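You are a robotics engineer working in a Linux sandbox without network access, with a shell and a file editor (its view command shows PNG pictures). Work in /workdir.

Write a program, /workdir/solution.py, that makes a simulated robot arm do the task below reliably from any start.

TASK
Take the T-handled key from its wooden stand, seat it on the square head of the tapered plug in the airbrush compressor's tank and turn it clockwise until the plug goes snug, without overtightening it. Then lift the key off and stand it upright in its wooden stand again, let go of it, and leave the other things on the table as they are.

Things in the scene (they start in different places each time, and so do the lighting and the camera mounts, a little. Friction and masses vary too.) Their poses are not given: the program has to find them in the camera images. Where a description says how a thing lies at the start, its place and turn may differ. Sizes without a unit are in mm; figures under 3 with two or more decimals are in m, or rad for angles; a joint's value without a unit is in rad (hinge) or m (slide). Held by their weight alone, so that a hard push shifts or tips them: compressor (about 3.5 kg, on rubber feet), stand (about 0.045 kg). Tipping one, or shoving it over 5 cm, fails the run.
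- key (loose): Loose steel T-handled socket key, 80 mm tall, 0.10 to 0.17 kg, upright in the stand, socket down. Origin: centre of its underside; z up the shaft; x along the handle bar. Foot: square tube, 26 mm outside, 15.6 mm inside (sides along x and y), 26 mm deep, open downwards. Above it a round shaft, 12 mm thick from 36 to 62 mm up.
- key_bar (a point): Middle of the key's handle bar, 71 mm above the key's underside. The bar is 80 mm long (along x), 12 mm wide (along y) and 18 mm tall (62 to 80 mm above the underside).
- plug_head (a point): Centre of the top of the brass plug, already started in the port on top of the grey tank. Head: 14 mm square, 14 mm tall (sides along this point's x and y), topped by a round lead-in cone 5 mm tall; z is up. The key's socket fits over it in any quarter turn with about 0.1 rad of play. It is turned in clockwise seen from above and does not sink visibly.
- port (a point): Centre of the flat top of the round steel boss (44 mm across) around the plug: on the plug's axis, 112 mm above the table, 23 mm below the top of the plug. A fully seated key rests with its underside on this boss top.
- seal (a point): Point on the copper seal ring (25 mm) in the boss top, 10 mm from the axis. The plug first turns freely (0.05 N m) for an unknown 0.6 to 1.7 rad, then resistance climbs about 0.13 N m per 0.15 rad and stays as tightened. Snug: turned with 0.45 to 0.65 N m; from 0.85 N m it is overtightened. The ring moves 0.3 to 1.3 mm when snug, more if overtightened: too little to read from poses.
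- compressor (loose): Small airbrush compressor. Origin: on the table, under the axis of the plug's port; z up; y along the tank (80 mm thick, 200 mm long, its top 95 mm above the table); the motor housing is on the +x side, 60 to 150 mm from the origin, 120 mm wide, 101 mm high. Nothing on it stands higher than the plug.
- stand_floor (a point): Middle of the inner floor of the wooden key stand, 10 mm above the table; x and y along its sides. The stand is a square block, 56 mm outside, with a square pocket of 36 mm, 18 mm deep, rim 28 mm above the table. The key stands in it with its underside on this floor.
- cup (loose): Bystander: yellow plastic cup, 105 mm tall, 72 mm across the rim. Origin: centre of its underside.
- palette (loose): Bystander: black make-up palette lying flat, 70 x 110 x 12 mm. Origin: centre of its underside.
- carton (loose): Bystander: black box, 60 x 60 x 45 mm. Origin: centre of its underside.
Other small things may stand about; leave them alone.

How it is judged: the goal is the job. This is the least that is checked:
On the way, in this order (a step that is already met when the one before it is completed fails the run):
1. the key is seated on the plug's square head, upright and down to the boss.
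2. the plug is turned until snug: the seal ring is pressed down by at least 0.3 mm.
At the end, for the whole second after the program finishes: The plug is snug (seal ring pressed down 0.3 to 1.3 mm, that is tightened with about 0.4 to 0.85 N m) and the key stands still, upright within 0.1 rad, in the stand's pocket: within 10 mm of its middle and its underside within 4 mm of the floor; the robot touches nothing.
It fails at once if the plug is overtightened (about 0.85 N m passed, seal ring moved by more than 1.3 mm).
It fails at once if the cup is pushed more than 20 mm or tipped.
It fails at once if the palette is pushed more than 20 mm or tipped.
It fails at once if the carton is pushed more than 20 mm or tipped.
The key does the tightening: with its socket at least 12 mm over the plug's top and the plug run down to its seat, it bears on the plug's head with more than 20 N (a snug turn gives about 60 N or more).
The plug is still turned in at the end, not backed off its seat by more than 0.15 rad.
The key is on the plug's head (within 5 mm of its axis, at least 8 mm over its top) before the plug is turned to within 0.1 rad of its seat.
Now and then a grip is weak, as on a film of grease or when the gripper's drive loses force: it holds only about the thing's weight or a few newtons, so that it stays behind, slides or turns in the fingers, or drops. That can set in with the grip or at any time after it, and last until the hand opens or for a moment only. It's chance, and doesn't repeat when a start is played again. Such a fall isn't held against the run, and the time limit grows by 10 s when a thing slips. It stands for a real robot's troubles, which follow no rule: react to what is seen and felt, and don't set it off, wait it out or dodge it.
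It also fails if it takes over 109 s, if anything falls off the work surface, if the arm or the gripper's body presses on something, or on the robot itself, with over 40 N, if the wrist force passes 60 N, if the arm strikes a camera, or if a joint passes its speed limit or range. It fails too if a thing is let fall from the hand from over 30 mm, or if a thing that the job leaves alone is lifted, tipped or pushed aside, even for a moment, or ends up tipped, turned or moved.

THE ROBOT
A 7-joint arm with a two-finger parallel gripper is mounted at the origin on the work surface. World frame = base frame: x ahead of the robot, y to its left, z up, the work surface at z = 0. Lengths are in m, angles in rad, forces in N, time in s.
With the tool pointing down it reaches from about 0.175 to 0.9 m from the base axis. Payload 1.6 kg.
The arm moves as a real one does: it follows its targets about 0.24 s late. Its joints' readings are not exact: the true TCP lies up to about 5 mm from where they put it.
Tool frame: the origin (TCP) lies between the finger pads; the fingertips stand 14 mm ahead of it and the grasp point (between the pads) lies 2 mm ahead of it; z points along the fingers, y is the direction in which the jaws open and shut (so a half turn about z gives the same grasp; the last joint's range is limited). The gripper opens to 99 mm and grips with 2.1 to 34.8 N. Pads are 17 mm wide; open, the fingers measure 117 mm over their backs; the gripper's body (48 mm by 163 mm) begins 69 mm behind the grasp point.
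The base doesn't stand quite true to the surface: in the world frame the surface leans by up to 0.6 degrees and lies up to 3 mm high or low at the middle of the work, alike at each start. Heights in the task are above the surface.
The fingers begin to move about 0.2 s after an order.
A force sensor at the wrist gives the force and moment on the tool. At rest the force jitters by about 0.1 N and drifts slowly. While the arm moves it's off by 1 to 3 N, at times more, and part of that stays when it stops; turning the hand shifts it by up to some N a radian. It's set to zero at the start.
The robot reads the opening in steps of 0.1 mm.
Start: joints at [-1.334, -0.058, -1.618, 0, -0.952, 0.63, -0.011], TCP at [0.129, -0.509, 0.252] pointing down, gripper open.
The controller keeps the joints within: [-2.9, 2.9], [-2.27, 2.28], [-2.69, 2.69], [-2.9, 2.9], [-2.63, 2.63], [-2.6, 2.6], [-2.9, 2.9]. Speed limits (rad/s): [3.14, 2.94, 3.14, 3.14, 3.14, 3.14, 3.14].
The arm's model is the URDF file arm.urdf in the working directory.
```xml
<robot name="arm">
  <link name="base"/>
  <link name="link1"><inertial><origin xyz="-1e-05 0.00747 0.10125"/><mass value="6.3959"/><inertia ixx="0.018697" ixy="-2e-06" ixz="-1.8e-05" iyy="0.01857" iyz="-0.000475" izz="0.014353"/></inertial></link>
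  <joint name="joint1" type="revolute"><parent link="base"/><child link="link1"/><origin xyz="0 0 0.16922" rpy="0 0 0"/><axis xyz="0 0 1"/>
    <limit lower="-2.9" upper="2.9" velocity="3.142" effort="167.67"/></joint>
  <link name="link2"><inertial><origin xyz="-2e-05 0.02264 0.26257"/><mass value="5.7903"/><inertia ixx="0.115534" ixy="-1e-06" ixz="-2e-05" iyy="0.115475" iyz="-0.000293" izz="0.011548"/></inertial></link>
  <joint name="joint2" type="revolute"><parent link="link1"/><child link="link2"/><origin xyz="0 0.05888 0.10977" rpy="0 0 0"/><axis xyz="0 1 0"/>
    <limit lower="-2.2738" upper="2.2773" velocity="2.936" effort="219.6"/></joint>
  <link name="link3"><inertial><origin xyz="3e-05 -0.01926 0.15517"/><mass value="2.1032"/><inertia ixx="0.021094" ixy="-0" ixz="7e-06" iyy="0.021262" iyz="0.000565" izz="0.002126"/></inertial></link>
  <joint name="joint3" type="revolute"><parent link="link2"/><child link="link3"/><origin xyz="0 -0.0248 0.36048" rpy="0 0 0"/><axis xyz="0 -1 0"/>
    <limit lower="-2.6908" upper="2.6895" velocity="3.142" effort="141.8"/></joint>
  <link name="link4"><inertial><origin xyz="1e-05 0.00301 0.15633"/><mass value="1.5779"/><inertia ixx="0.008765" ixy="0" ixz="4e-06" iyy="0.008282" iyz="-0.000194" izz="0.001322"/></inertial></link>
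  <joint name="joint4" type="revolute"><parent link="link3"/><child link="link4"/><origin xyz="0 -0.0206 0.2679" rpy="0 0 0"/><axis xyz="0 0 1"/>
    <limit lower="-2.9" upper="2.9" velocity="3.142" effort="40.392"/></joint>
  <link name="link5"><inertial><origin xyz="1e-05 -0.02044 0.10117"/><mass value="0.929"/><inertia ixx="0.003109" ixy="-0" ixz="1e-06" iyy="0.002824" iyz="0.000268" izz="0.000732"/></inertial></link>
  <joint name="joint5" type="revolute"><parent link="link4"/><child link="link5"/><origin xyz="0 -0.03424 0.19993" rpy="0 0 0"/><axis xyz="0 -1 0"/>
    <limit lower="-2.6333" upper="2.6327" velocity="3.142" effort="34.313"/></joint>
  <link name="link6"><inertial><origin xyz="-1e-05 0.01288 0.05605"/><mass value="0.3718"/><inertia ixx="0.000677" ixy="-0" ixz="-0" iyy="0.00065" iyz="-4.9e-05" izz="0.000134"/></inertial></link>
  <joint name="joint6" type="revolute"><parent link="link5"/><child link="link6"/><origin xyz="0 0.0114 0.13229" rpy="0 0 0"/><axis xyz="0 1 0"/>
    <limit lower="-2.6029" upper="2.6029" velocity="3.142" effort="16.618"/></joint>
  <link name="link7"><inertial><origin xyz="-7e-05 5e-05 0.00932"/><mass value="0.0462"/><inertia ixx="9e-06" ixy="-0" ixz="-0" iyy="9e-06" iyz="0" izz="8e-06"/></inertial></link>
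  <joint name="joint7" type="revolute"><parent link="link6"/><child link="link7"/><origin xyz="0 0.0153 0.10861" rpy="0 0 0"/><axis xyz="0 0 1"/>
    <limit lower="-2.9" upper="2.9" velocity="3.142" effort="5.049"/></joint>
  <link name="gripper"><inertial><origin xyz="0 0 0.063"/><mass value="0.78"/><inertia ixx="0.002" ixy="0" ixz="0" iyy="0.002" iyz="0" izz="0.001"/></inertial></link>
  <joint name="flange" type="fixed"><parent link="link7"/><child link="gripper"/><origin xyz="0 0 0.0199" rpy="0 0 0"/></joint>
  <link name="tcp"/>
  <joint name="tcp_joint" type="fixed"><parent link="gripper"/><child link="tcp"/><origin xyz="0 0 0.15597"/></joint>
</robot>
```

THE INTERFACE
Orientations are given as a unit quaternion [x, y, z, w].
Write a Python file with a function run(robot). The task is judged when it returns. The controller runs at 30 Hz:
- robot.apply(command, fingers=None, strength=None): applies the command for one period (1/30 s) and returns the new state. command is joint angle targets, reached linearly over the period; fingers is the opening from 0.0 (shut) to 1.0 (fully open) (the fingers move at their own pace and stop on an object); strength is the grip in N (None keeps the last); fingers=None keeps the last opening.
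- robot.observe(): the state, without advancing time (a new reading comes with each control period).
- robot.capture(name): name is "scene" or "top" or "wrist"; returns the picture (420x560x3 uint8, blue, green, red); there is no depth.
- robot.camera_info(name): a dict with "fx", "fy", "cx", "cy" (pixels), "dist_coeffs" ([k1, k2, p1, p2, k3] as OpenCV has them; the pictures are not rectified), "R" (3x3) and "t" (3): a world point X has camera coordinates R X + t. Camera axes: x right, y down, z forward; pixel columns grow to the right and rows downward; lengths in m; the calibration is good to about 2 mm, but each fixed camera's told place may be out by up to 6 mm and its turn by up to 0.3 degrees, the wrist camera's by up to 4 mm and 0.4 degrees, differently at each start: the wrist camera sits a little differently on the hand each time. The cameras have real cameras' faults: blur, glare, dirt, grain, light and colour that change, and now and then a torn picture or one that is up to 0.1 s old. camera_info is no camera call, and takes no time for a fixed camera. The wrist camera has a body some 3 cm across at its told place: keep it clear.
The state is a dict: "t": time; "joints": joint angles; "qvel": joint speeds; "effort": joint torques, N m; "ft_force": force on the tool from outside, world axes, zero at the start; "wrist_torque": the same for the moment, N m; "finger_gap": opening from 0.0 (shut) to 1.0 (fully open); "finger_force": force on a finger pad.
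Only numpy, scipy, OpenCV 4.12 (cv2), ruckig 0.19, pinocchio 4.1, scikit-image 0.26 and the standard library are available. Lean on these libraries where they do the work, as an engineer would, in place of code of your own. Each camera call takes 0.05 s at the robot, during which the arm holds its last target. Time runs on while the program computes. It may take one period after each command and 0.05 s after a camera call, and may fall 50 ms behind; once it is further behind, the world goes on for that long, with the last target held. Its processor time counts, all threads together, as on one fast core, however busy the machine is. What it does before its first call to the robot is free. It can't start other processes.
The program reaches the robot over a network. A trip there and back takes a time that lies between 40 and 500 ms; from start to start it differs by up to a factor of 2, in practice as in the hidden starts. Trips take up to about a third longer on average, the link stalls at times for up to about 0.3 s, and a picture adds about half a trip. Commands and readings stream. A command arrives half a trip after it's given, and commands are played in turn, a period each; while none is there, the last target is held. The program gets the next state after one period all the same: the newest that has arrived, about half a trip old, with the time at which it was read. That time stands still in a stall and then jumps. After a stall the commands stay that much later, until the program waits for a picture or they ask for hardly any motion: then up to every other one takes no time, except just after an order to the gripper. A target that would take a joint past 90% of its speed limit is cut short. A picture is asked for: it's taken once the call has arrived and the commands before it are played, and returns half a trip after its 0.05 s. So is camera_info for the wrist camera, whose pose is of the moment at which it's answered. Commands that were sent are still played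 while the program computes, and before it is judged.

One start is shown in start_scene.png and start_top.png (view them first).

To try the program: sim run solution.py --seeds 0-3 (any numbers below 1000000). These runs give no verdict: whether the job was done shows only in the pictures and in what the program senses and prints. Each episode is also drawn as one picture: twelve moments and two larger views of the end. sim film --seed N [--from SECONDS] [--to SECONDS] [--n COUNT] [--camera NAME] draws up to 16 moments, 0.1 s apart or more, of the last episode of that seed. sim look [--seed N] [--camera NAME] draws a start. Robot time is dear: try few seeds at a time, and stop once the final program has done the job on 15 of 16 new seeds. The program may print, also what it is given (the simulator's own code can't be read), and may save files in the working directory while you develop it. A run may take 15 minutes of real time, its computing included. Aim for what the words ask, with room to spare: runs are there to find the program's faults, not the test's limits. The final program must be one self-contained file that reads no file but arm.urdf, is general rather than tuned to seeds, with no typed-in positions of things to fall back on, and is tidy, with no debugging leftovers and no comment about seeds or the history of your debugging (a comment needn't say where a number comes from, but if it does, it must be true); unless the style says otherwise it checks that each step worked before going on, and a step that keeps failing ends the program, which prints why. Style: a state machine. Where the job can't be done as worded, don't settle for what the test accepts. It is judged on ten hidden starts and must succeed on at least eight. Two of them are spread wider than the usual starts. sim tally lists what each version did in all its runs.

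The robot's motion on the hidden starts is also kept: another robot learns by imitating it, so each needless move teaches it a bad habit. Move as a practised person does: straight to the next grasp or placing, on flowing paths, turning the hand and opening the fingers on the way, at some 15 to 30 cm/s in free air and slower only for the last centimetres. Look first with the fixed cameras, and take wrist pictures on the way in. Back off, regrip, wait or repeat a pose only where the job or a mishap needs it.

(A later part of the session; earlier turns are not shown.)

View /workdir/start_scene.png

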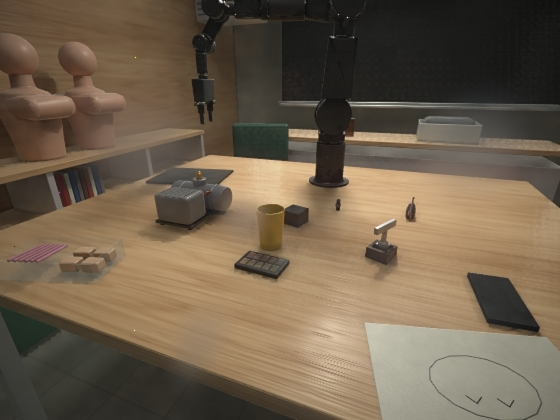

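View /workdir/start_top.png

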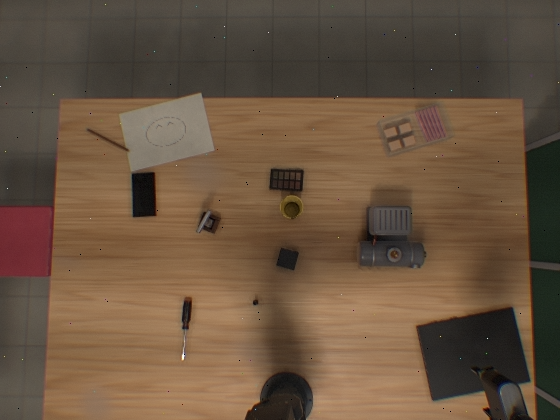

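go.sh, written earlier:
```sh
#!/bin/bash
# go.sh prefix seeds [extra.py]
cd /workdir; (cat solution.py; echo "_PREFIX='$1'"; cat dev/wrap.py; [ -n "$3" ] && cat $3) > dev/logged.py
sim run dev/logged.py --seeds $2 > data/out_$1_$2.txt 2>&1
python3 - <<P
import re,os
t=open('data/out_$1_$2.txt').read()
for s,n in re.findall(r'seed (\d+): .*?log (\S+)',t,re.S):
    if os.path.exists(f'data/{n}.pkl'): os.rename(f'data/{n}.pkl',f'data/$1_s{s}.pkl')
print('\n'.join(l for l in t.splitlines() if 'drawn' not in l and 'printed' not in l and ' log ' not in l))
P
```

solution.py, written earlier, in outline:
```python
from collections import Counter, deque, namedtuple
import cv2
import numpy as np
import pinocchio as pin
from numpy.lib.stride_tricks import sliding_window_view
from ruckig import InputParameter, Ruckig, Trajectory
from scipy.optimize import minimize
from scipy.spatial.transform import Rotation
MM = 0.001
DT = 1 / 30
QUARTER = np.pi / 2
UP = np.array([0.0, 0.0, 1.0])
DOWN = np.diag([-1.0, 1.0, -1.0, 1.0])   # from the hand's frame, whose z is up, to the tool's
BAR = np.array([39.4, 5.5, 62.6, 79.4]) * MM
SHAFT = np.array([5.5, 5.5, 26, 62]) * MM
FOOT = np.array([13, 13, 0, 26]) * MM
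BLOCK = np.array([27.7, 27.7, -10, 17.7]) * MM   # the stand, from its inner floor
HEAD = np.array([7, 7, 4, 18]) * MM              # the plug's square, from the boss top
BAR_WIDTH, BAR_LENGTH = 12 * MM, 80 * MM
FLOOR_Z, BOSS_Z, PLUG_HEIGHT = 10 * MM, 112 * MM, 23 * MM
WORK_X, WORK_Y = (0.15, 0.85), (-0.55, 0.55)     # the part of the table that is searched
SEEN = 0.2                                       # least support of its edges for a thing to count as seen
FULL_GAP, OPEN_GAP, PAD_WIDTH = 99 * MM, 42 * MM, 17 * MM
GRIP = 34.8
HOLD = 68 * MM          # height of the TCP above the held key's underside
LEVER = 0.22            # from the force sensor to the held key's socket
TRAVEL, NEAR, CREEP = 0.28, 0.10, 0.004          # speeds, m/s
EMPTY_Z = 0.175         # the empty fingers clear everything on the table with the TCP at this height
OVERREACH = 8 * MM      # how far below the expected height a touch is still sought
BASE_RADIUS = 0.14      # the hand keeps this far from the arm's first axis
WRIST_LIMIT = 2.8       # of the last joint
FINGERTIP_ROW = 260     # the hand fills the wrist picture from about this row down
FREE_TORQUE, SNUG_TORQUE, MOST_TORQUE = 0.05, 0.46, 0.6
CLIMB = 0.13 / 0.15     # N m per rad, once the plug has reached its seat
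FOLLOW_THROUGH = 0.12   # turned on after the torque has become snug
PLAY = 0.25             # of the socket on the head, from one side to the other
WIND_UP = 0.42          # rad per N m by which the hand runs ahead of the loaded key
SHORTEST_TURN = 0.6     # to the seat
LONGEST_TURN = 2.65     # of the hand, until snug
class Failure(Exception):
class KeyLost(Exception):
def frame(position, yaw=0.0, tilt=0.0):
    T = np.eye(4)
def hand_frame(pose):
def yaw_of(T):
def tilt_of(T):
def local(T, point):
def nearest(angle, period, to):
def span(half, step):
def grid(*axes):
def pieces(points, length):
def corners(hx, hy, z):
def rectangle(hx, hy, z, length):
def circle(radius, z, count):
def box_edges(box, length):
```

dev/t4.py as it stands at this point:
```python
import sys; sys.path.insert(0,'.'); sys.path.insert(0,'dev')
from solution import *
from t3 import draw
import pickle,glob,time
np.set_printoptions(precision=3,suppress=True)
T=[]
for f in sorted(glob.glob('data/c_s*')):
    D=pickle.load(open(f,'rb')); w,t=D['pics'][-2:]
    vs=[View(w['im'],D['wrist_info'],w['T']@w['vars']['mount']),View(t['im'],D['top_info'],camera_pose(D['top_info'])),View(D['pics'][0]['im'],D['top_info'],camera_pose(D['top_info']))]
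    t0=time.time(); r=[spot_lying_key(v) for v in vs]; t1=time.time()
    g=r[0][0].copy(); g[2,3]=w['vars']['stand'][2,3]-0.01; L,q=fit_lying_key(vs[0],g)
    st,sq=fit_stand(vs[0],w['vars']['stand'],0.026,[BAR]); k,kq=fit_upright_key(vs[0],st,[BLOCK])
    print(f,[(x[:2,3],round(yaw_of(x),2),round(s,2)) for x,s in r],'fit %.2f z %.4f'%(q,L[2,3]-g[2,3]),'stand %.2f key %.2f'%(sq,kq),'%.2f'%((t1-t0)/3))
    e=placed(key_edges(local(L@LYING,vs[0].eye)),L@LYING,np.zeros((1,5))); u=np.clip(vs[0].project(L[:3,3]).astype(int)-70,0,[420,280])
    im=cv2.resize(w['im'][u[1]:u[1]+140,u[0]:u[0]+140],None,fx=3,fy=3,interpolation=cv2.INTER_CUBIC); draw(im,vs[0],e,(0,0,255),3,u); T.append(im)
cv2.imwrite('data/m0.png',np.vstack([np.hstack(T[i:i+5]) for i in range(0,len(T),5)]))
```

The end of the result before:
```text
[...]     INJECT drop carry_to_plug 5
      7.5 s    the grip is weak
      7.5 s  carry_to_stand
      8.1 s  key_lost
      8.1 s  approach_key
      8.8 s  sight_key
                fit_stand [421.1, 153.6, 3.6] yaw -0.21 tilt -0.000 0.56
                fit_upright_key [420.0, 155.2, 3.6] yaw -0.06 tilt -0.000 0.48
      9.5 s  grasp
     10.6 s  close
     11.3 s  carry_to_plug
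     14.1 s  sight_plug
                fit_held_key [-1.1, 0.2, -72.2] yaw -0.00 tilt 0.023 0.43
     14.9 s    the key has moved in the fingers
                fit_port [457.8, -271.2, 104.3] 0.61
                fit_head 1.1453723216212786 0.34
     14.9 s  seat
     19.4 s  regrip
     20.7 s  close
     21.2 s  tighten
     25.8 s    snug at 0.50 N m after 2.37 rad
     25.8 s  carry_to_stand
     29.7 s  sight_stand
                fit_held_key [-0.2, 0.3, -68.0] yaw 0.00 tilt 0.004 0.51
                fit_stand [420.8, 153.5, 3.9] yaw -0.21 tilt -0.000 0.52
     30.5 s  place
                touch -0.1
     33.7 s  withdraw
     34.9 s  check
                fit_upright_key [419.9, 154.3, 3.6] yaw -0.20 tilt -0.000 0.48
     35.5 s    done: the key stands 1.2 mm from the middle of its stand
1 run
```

```bash
cd /workdir && python3 - <<'P'
import pickle,numpy as np,cv2
D=pickle.load(open('data/k_s44.pkl','rb')); last=None
for l in D['log']:
    k=(l['tag'],round(l['finger_gap']*99),round(l['finger_force']/3))
    if k!=last and 10<l['t']<22: print('%.2f'%l['t'],l['tag'],(l['tcp'][:3,3]*1000).round(0),'gap %.1f'%(l['finger_gap']*99),'%.3f'%l['opening'],round(l['finger_force'],1))
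    last=k
P
```

```text
10.64 close [420. 155.  76.] gap 42.0 0.424 0.0
11.01 close [420. 155.  72.] gap 40.7 0.000 0.0
11.04 close [420. 155.  72.] gap 38.8 0.000 0.0
11.07 close [420. 155.  72.] gap 36.2 0.000 0.0
11.11 close [420. 155.  72.] gap 33.3 0.000 0.0
11.12 close [420. 155.  72.] gap 31.9 0.000 0.0
11.16 close [420. 155.  72.] gap 28.7 0.000 0.0
11.21 close [420. 155.  72.] gap 23.6 0.000 0.0
11.22 close [420. 155.  72.] gap 22.7 0.000 0.0
11.23 close [420. 155.  72.] gap 21.1 0.000 0.0
11.27 close [420. 155.  72.] gap 18.0 0.000 0.0
11.32 close [420. 155.  72.] gap 11.7 0.000 34.8
11.34 carry_to_plug [420. 155.  72.] gap 11.7 0.000 34.8
13.78 carry_to_plug [ 434. -122.  222.] gap 11.9 0.000 21.3
13.81 carry_to_plug [ 434. -127.  222.] gap 11.9 0.000 14.9
13.88 carry_to_plug [ 434. -138.  223.] gap 11.7 0.000 34.8
14.14 sight_plug [ 438. -199.  223.] gap 11.7 0.000 34.8
14.97 seat [ 441. -252.  223.] gap 11.7 0.000 34.8
19.43 regrip [ 458. -270.  178.] gap 11.7 0.242 34.8
19.87 regrip [ 458. -270.  178.] gap 12.0 0.242 1.6
19.88 regrip [ 458. -271.  178.] gap 12.7 0.242 0.0
19.91 regrip [ 458. -270.  178.] gap 17.4 0.242 0.0
19.98 regrip [ 458. -270.  178.] gap 22.3 0.242 0.0
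20.00 regrip [ 458. -270.  178.] gap 23.0 0.242 0.0
20.04 regrip [ 458. -270.  178.] gap 23.6 0.242 0.0
20.69 close [ 458. -271.  173.] gap 24.0 0.242 0.0
21.07 close [ 458. -271.  173.] gap 21.7 0.000 0.0
21.09 close [ 458. -271.  173.] gap 20.4 0.000 0.0
21.12 close [ 458. -271.  173.] gap 17.7 0.000 0.0
21.15 close [ 458. -271.  173.] gap 15.1 0.000 0.0
21.20 close [ 458. -271.  172.] gap 11.7 0.000 34.8
21.24 tighten [ 458. -271.  172.] gap 11.7 0.000 34.8
```

```bash
cd /workdir && awk 'length>120{print FILENAME":"FNR": "length}' solution.py; grep -n -i "seed\|debug\|todo" solution.py; md5sum solution.py; sim run solution.py --seeds 100-103 2>&1 | tee data/final_100.txt
```

```text
26aa1818c785793a85733712e43a5e53  solution.py
seed 100: ran (31.26 s, 0.82 s of it while the program computed)
  peaks (forces smoothed over 0.04 s; joint_speed as a share of its limit): {'wrist_N': 11.06, 'joint_speed': 0.22}
  printed:
      0.1 s  survey
      0.7 s  approach_key
      4.2 s  sight_key
      5.2 s  grasp
      6.6 s  close
      7.4 s  carry_to_plug
     10.3 s  sight_plug
     11.2 s  seat
     15.9 s  tighten
     19.4 s    snug at 0.51 N m after 1.59 rad
     19.4 s  carry_to_stand
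     23.4 s  sight_stand
     24.3 s  place
     27.6 s  withdraw
     29.0 s  check
     29.8 s    done: the key stands 0.7 mm from the middle of its stand
seed 101: ran (28.42 s, 0.82 s of it while the program computed)
  peaks (forces smoothed over 0.04 s; joint_speed as a share of its limit): {'wrist_N': 10.18, 'joint_speed': 0.38}
  printed:
      0.1 s  survey
      0.5 s  approach_key
      2.9 s  sight_key
      3.8 s  grasp
      5.1 s  close
      5.8 s  carry_to_plug
      8.6 s  sight_plug
      9.6 s  seat
     13.6 s  tighten
     17.4 s    snug at 0.60 N m after 1.79 rad
     17.4 s  carry_to_stand
     21.4 s  sight_stand
     22.1 s  place
     25.2 s  withdraw
     26.4 s  check
     27.1 s    done: the key stands 1.3 mm from the middle of its stand
seed 102: ran (32.72 s, 0.79 s of it while the program computed)
  peaks (forces smoothed over 0.04 s; joint_speed as a share of its limit): {'wrist_N': 10.33, 'joint_speed': 0.26}
  printed:
      0.1 s  survey
      0.5 s  approach_key
      4.6 s  sight_key
      5.6 s  grasp
      7.0 s  close
      8.0 s  carry_to_plug
     11.5 s  sight_plug
     12.4 s  seat
     16.9 s  tighten
     20.5 s    snug at 0.53 N m after 1.74 rad
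     20.5 s  carry_to_stand
     25.1 s  sight_stand
     26.0 s  place
     29.3 s  withdraw
     30.6 s  check
     31.3 s    done: the key stands 0.2 mm from the middle of its stand
seed 103: ran (29.6 s, 0.81 s of it while the program computed)
  peaks (forces smoothed over 0.04 s; joint_speed as a share of its limit): {'wrist_N': 8.95, 'joint_speed': 0.28}
  printed:
      0.1 s  survey
      0.5 s  approach_key
      2.8 s  sight_key
      3.9 s  grasp
      5.2 s  close
      5.9 s  carry_to_plug
      9.0 s  sight_plug
      9.8 s  seat
     14.1 s  tighten
     18.4 s    snug at 0.49 N m after 2.34 rad
     18.4 s  carry_to_stand
     22.5 s  sight_stand
     23.2 s  place
     26.4 s  withdraw
     27.6 s  check
     28.2 s    done: the key stands 1.4 mm from the middle of its stand
seed 100 drawn, picture: /workdir/pics/film_54_100.png
seed 101 drawn, picture: /workdir/pics/film_54_101.png
seed 102 drawn, picture: /workdir/pics/film_54_102.png
seed 103 drawn, picture: /workdir/pics/film_54_103.png
4 run
```

```bash
cd /workdir && dev/go.sh m 101-101 | grep "snug\|done"; cat dev/gauge.py | head -50; python3 dev/plot.py data/m_s101.pkl 13 19.5
```

View /workdir/data/m.png

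```text
     17.7 s    snug at 0.57 N m after 1.74 rad
     27.4 s    done: the key stands 1.8 mm from the middle of its stand
import sys; sys.path.insert(0,'.')
from solution import *
import pickle
E=[]
for f in sys.argv[1:]:
    L=pickle.load(open(f,'rb'))['log']; idx=[i for i,l in enumerate(L) if l['tag']=='tighten']
    if not idx: continue
    while np.any(np.diff(idx)>1): idx=idx[np.argmax(np.diff(idx)>1)+1:]
    m=np.array([l['wrist_torque'][2] for l in L]); z=np.array([l['tcp'][2,3] for l in L]); a=-np.unwrap([yaw_of(l['tcp']@DOWN) for l in L])
    i=idx[0]
    if L[i-1]['tag']=='seat':
        while z[i]<z[idx[0]]+0.032: i-=1
    else: i-=12
    g=TorqueGauge(m[i-8:i].mean(),0.6 if "g_s" not in f else 0); T=[g.read(a[k]-a[idx[0]],m[k-2:k+1].mean()) for k in idx]
    n=idx[-1]
    while n<len(L)-5 and z[n]<z[idx[-1]]+0.026: n+=1
    true=m[idx[-1]-2:idx[-1]+1].mean()-m[n:n+4].mean(); k0=idx[np.argmax(np.array(T)>T[-1]-0.025)]
    E.append(T[-1]); print(f,'gauge %.3f by later zero %.3f slope %.3f on last step %.3f'%(T[-1],true,g.line[0],a[idx[-1]]-a[k0]))
print(np.mean(E),np.std(E))
```

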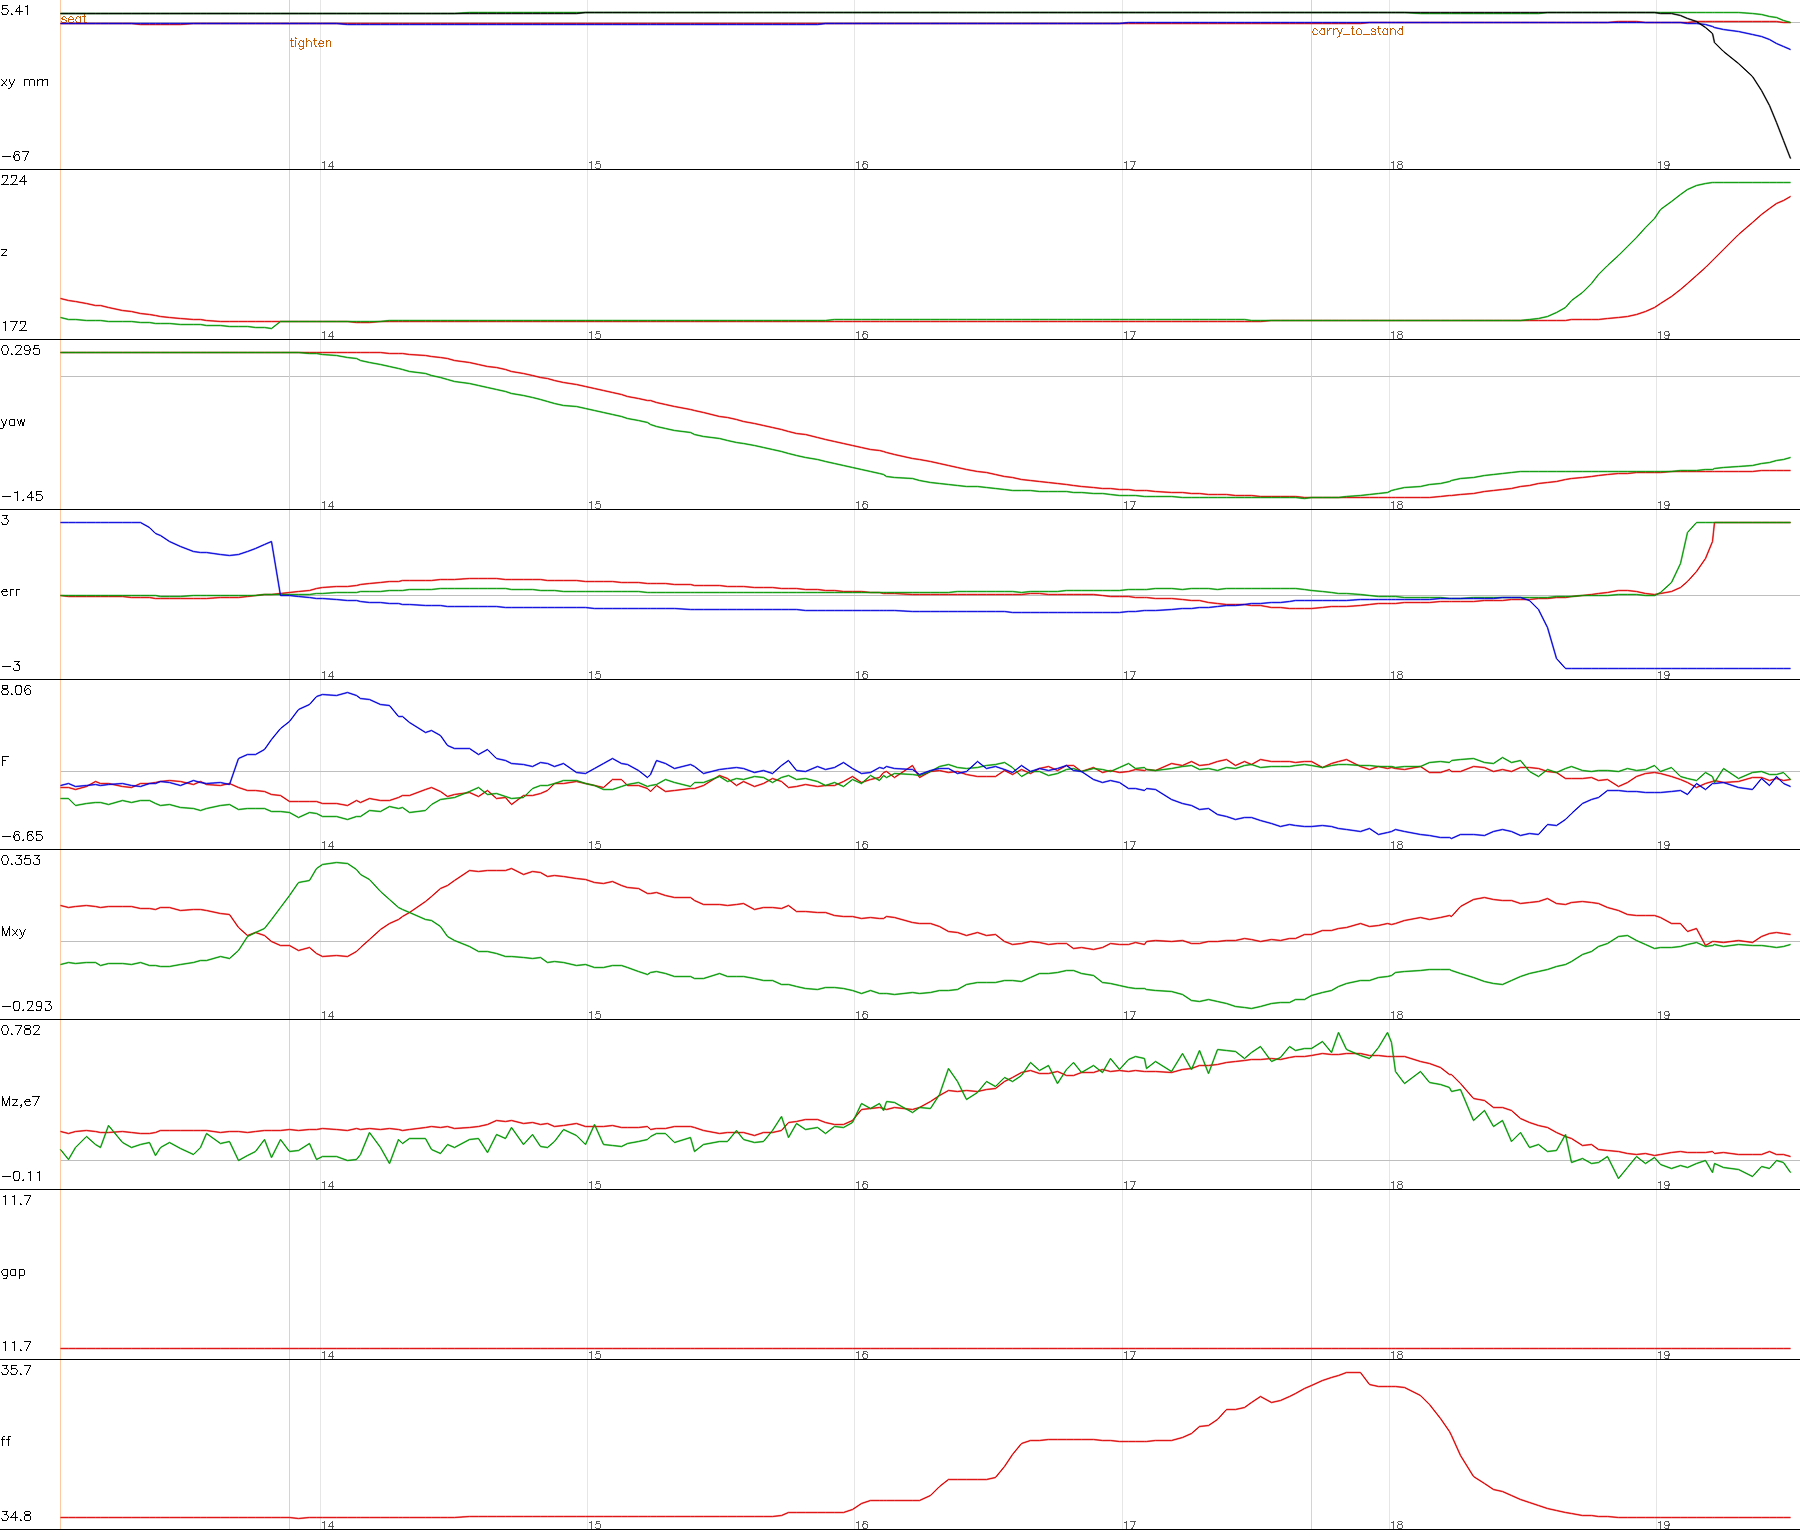

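```bash
cd /workdir && cat > dev/gauge2.py <<'P'
import sys; sys.path.insert(0,'.')
from solution import *
import pickle,glob
import numpy as np
R=[];tiles=[]
for f in sorted(glob.glob('data/[abefhijkm]_s*.pkl')):
    L=pickle.load(open(f,'rb'))['log']; idx=[i for i,l in enumerate(L) if l['tag']=='tighten']
    if not idx or np.any(np.diff(idx)>1): continue
    m=np.array([l['wrist_torque'][2] for l in L]); z=np.array([l['tcp'][2,3] for l in L]); a=-np.unwrap([yaw_of(l['tcp']@DOWN) for l in L])
    e=np.array([l['effort'][6] for l in L]); v=np.array([l['qvel'][6] for l in L]); ff=np.array([l['finger_force'] for l in L])
    i=idx[0]
    if L[i-1]['tag']=='seat':
        while z[i]<z[idx[0]]+0.032: i-=1
    else: i-=12
    g=TorqueGauge(m[i-8:i].mean(),0.6); T=np.array([g.read(a[k]-a[idx[0]],m[k-2:k+1].mean()) for k in idx]); A=a[idx]-a[idx[0]]
    E=e[idx]; free=(A>.28)&(A<.6); base=E[free].mean(); F=ff[idx]-ff[idx[0]]
    pl=(F>0.40)&(F<0.53)
    print(f,'free e %.3f sd %.3f v %.2f'%(base,E[free].std(),v[idx][free].mean()),'| plateau n',pl.sum(),'gauge %.3f effort %.3f ff %.3f v %.2f'%(T[pl].mean(),E[pl].mean()-base+.05,np.median(F[pl]),v[idx][pl].mean()),'end ff %.2f'%F[-1])
    if pl.sum()>3: R.append((T[pl].mean(),E[pl].mean()-base+.05))
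    im=np.full((200,300,3),255,np.uint8)
    for y,c in ((E-base+.05,(0,180,0)),(T,(0,0,255)),(F/2,(255,0,0))): cv2.polylines(im,[np.int32(np.c_[A*120,185-y*250])],False,c,1,cv2.LINE_AA)
    cv2.line(im,(0,int(185-.46*250)),(300,int(185-.46*250)),(0,0,0),1); cv2.putText(im,f[5:-4],(5,15),0,.5,(0,0,0)); tiles.append(im)
R=np.array(R); print(R.mean(0),R.std(0),R.mean(1).std(),np.corrcoef(R.T)[0,1])
tiles+=[tiles[0]*0]*(-len(tiles)%6); cv2.imwrite('data/m0.png',np.vstack([np.hstack(tiles[i:i+6]) for i in range(0,len(tiles),6)]))
P
python3 dev/gauge2.py 2>&1 | grep -v Warn
```

View /workdir/data/m0.png

```text
  print(f,'free e %.3f sd %.3f v %.2f'%(base,E[free].std(),v[idx][free].mean()),'| plateau n',pl.sum(),'gauge %.3f effort %.3f ff %.3f v %.2f'%(T[pl].mean(),E[pl].mean()-base+.05,np.median(F[pl]),v[idx][pl].mean()),'end ff %.2f'%F[-1])
  ret = ret.dtype.type(ret / rcount)
  return _methods._mean(a, axis=axis, dtype=dtype,
data/a_s5.pkl free e 0.111 sd 0.043 v 0.53 | plateau n 6 gauge 0.476 effort 0.440 ff 0.458 v 0.12 end ff 0.64
data/a_s6.pkl free e 0.116 sd 0.046 v 0.53 | plateau n 16 gauge 0.579 effort 0.516 ff 0.529 v 0.05 end ff 0.53
data/a_s7.pkl free e 0.091 sd 0.043 v 0.55 | plateau n 0 gauge nan effort nan ff nan v nan end ff 0.36
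data/a_s8.pkl free e 0.109 sd 0.064 v 0.55 | plateau n 0 gauge nan effort nan ff nan v nan end ff 1.37
data/b_s10.pkl free e 0.130 sd 0.039 v 0.65 | plateau n 17 gauge 0.519 effort 0.532 ff 0.521 v 0.20 end ff 0.53
data/b_s11.pkl free e 0.112 sd 0.063 v 0.66 | plateau n 15 gauge 0.529 effort 0.526 ff 0.442 v 0.19 end ff 0.45
data/b_s14.pkl free e 0.128 sd 0.031 v 0.70 | plateau n 2 gauge 0.462 effort 0.444 ff 0.446 v 0.34 end ff 0.57
data/b_s15.pkl free e 0.148 sd 0.050 v 0.70 | plateau n 15 gauge 0.489 effort 0.478 ff 0.449 v 0.27 end ff 0.45
data/b_s16.pkl free e 0.139 sd 0.035 v 0.69 | plateau n 16 gauge 0.478 effort 0.490 ff 0.461 v 0.24 end ff 0.46
data/b_s17.pkl free e 0.142 sd 0.048 v 0.68 | plateau n 0 gauge nan effort nan ff nan v nan end ff 0.38
data/b_s18.pkl free e 0.126 sd 0.040 v 0.69 | plateau n 3 gauge 0.450 effort 0.461 ff 0.488 v 0.38 end ff 0.72
data/b_s19.pkl free e 0.098 sd 0.055 v 0.68 | plateau n 4 gauge 0.450 effort 0.538 ff 0.508 v 0.31 end ff 0.64
data/b_s20.pkl free e 0.121 sd 0.049 v 0.70 | plateau n 15 gauge 0.531 effort 0.497 ff 0.479 v 0.20 end ff 0.48
data/b_s9.pkl free e 0.113 sd 0.050 v 0.69 | plateau n 3 gauge 0.452 effort 0.529 ff 0.457 v 0.44 end ff 0.56
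data/e_s17.pkl free e 0.121 sd 0.041 v 0.70 | plateau n 2 gauge 0.464 effort 0.498 ff 0.461 v 0.35 end ff 0.56
data/e_s18.pkl free e 0.128 sd 0.066 v 0.70 | plateau n 3 gauge 0.434 effort 0.463 ff 0.422 v 0.43 end ff 0.59
data/f_s31.pkl free e 0.140 sd 0.049 v 0.69 | plateau n 8 gauge 0.516 effort 0.499 ff 0.526 v 0.27 end ff 0.54
data/h_s36.pkl free e 0.124 sd 0.039 v 0.70 | plateau n 18 gauge 0.516 effort 0.508 ff 0.469 v 0.17 end ff 0.47
data/i_s37.pkl free e 0.148 sd 0.065 v 0.70 | plateau n 2 gauge 0.463 effort 0.416 ff 0.461 v 0.35 end ff 0.69
data/i_s38.pkl free e 0.117 sd 0.031 v 0.69 | plateau n 2 gauge 0.472 effort 0.517 ff 0.489 v 0.30 end ff 0.55
data/j_s39.pkl free e 0.111 sd 0.046 v 0.70 | plateau n 23 gauge 0.519 effort 0.516 ff 0.467 v 0.15 end ff 0.48
data/j_s40.pkl free e 0.120 sd 0.028 v 0.70 | plateau n 9 gauge 0.520 effort 0.474 ff 0.526 v 0.28 end ff 0.54
data/k_s41.pkl free e 0.125 sd 0.067 v 0.68 | plateau n 2 gauge 0.445 effort 0.470 ff 0.483 v 0.38 end ff 0.66
data/k_s43.pkl free e 0.139 sd 0.042 v 0.70 | plateau n 13 gauge 0.527 effort 0.502 ff 0.435 v 0.22 end ff 0.44
data/k_s44.pkl free e 0.118 sd 0.042 v 0.63 | plateau n 16 gauge 0.494 effort 0.545 ff 0.484 v 0.24 end ff 0.48
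data/m_s101.pkl free e 0.119 sd 0.041 v 0.70 | plateau n 20 gauge 0.464 effort 0.503 ff 0.488 v 0.27 end ff 0.81
[0.50706292 0.50419301] [0.03124974 0.02635054] 0.021704657660978482 0.12962054296344802
```

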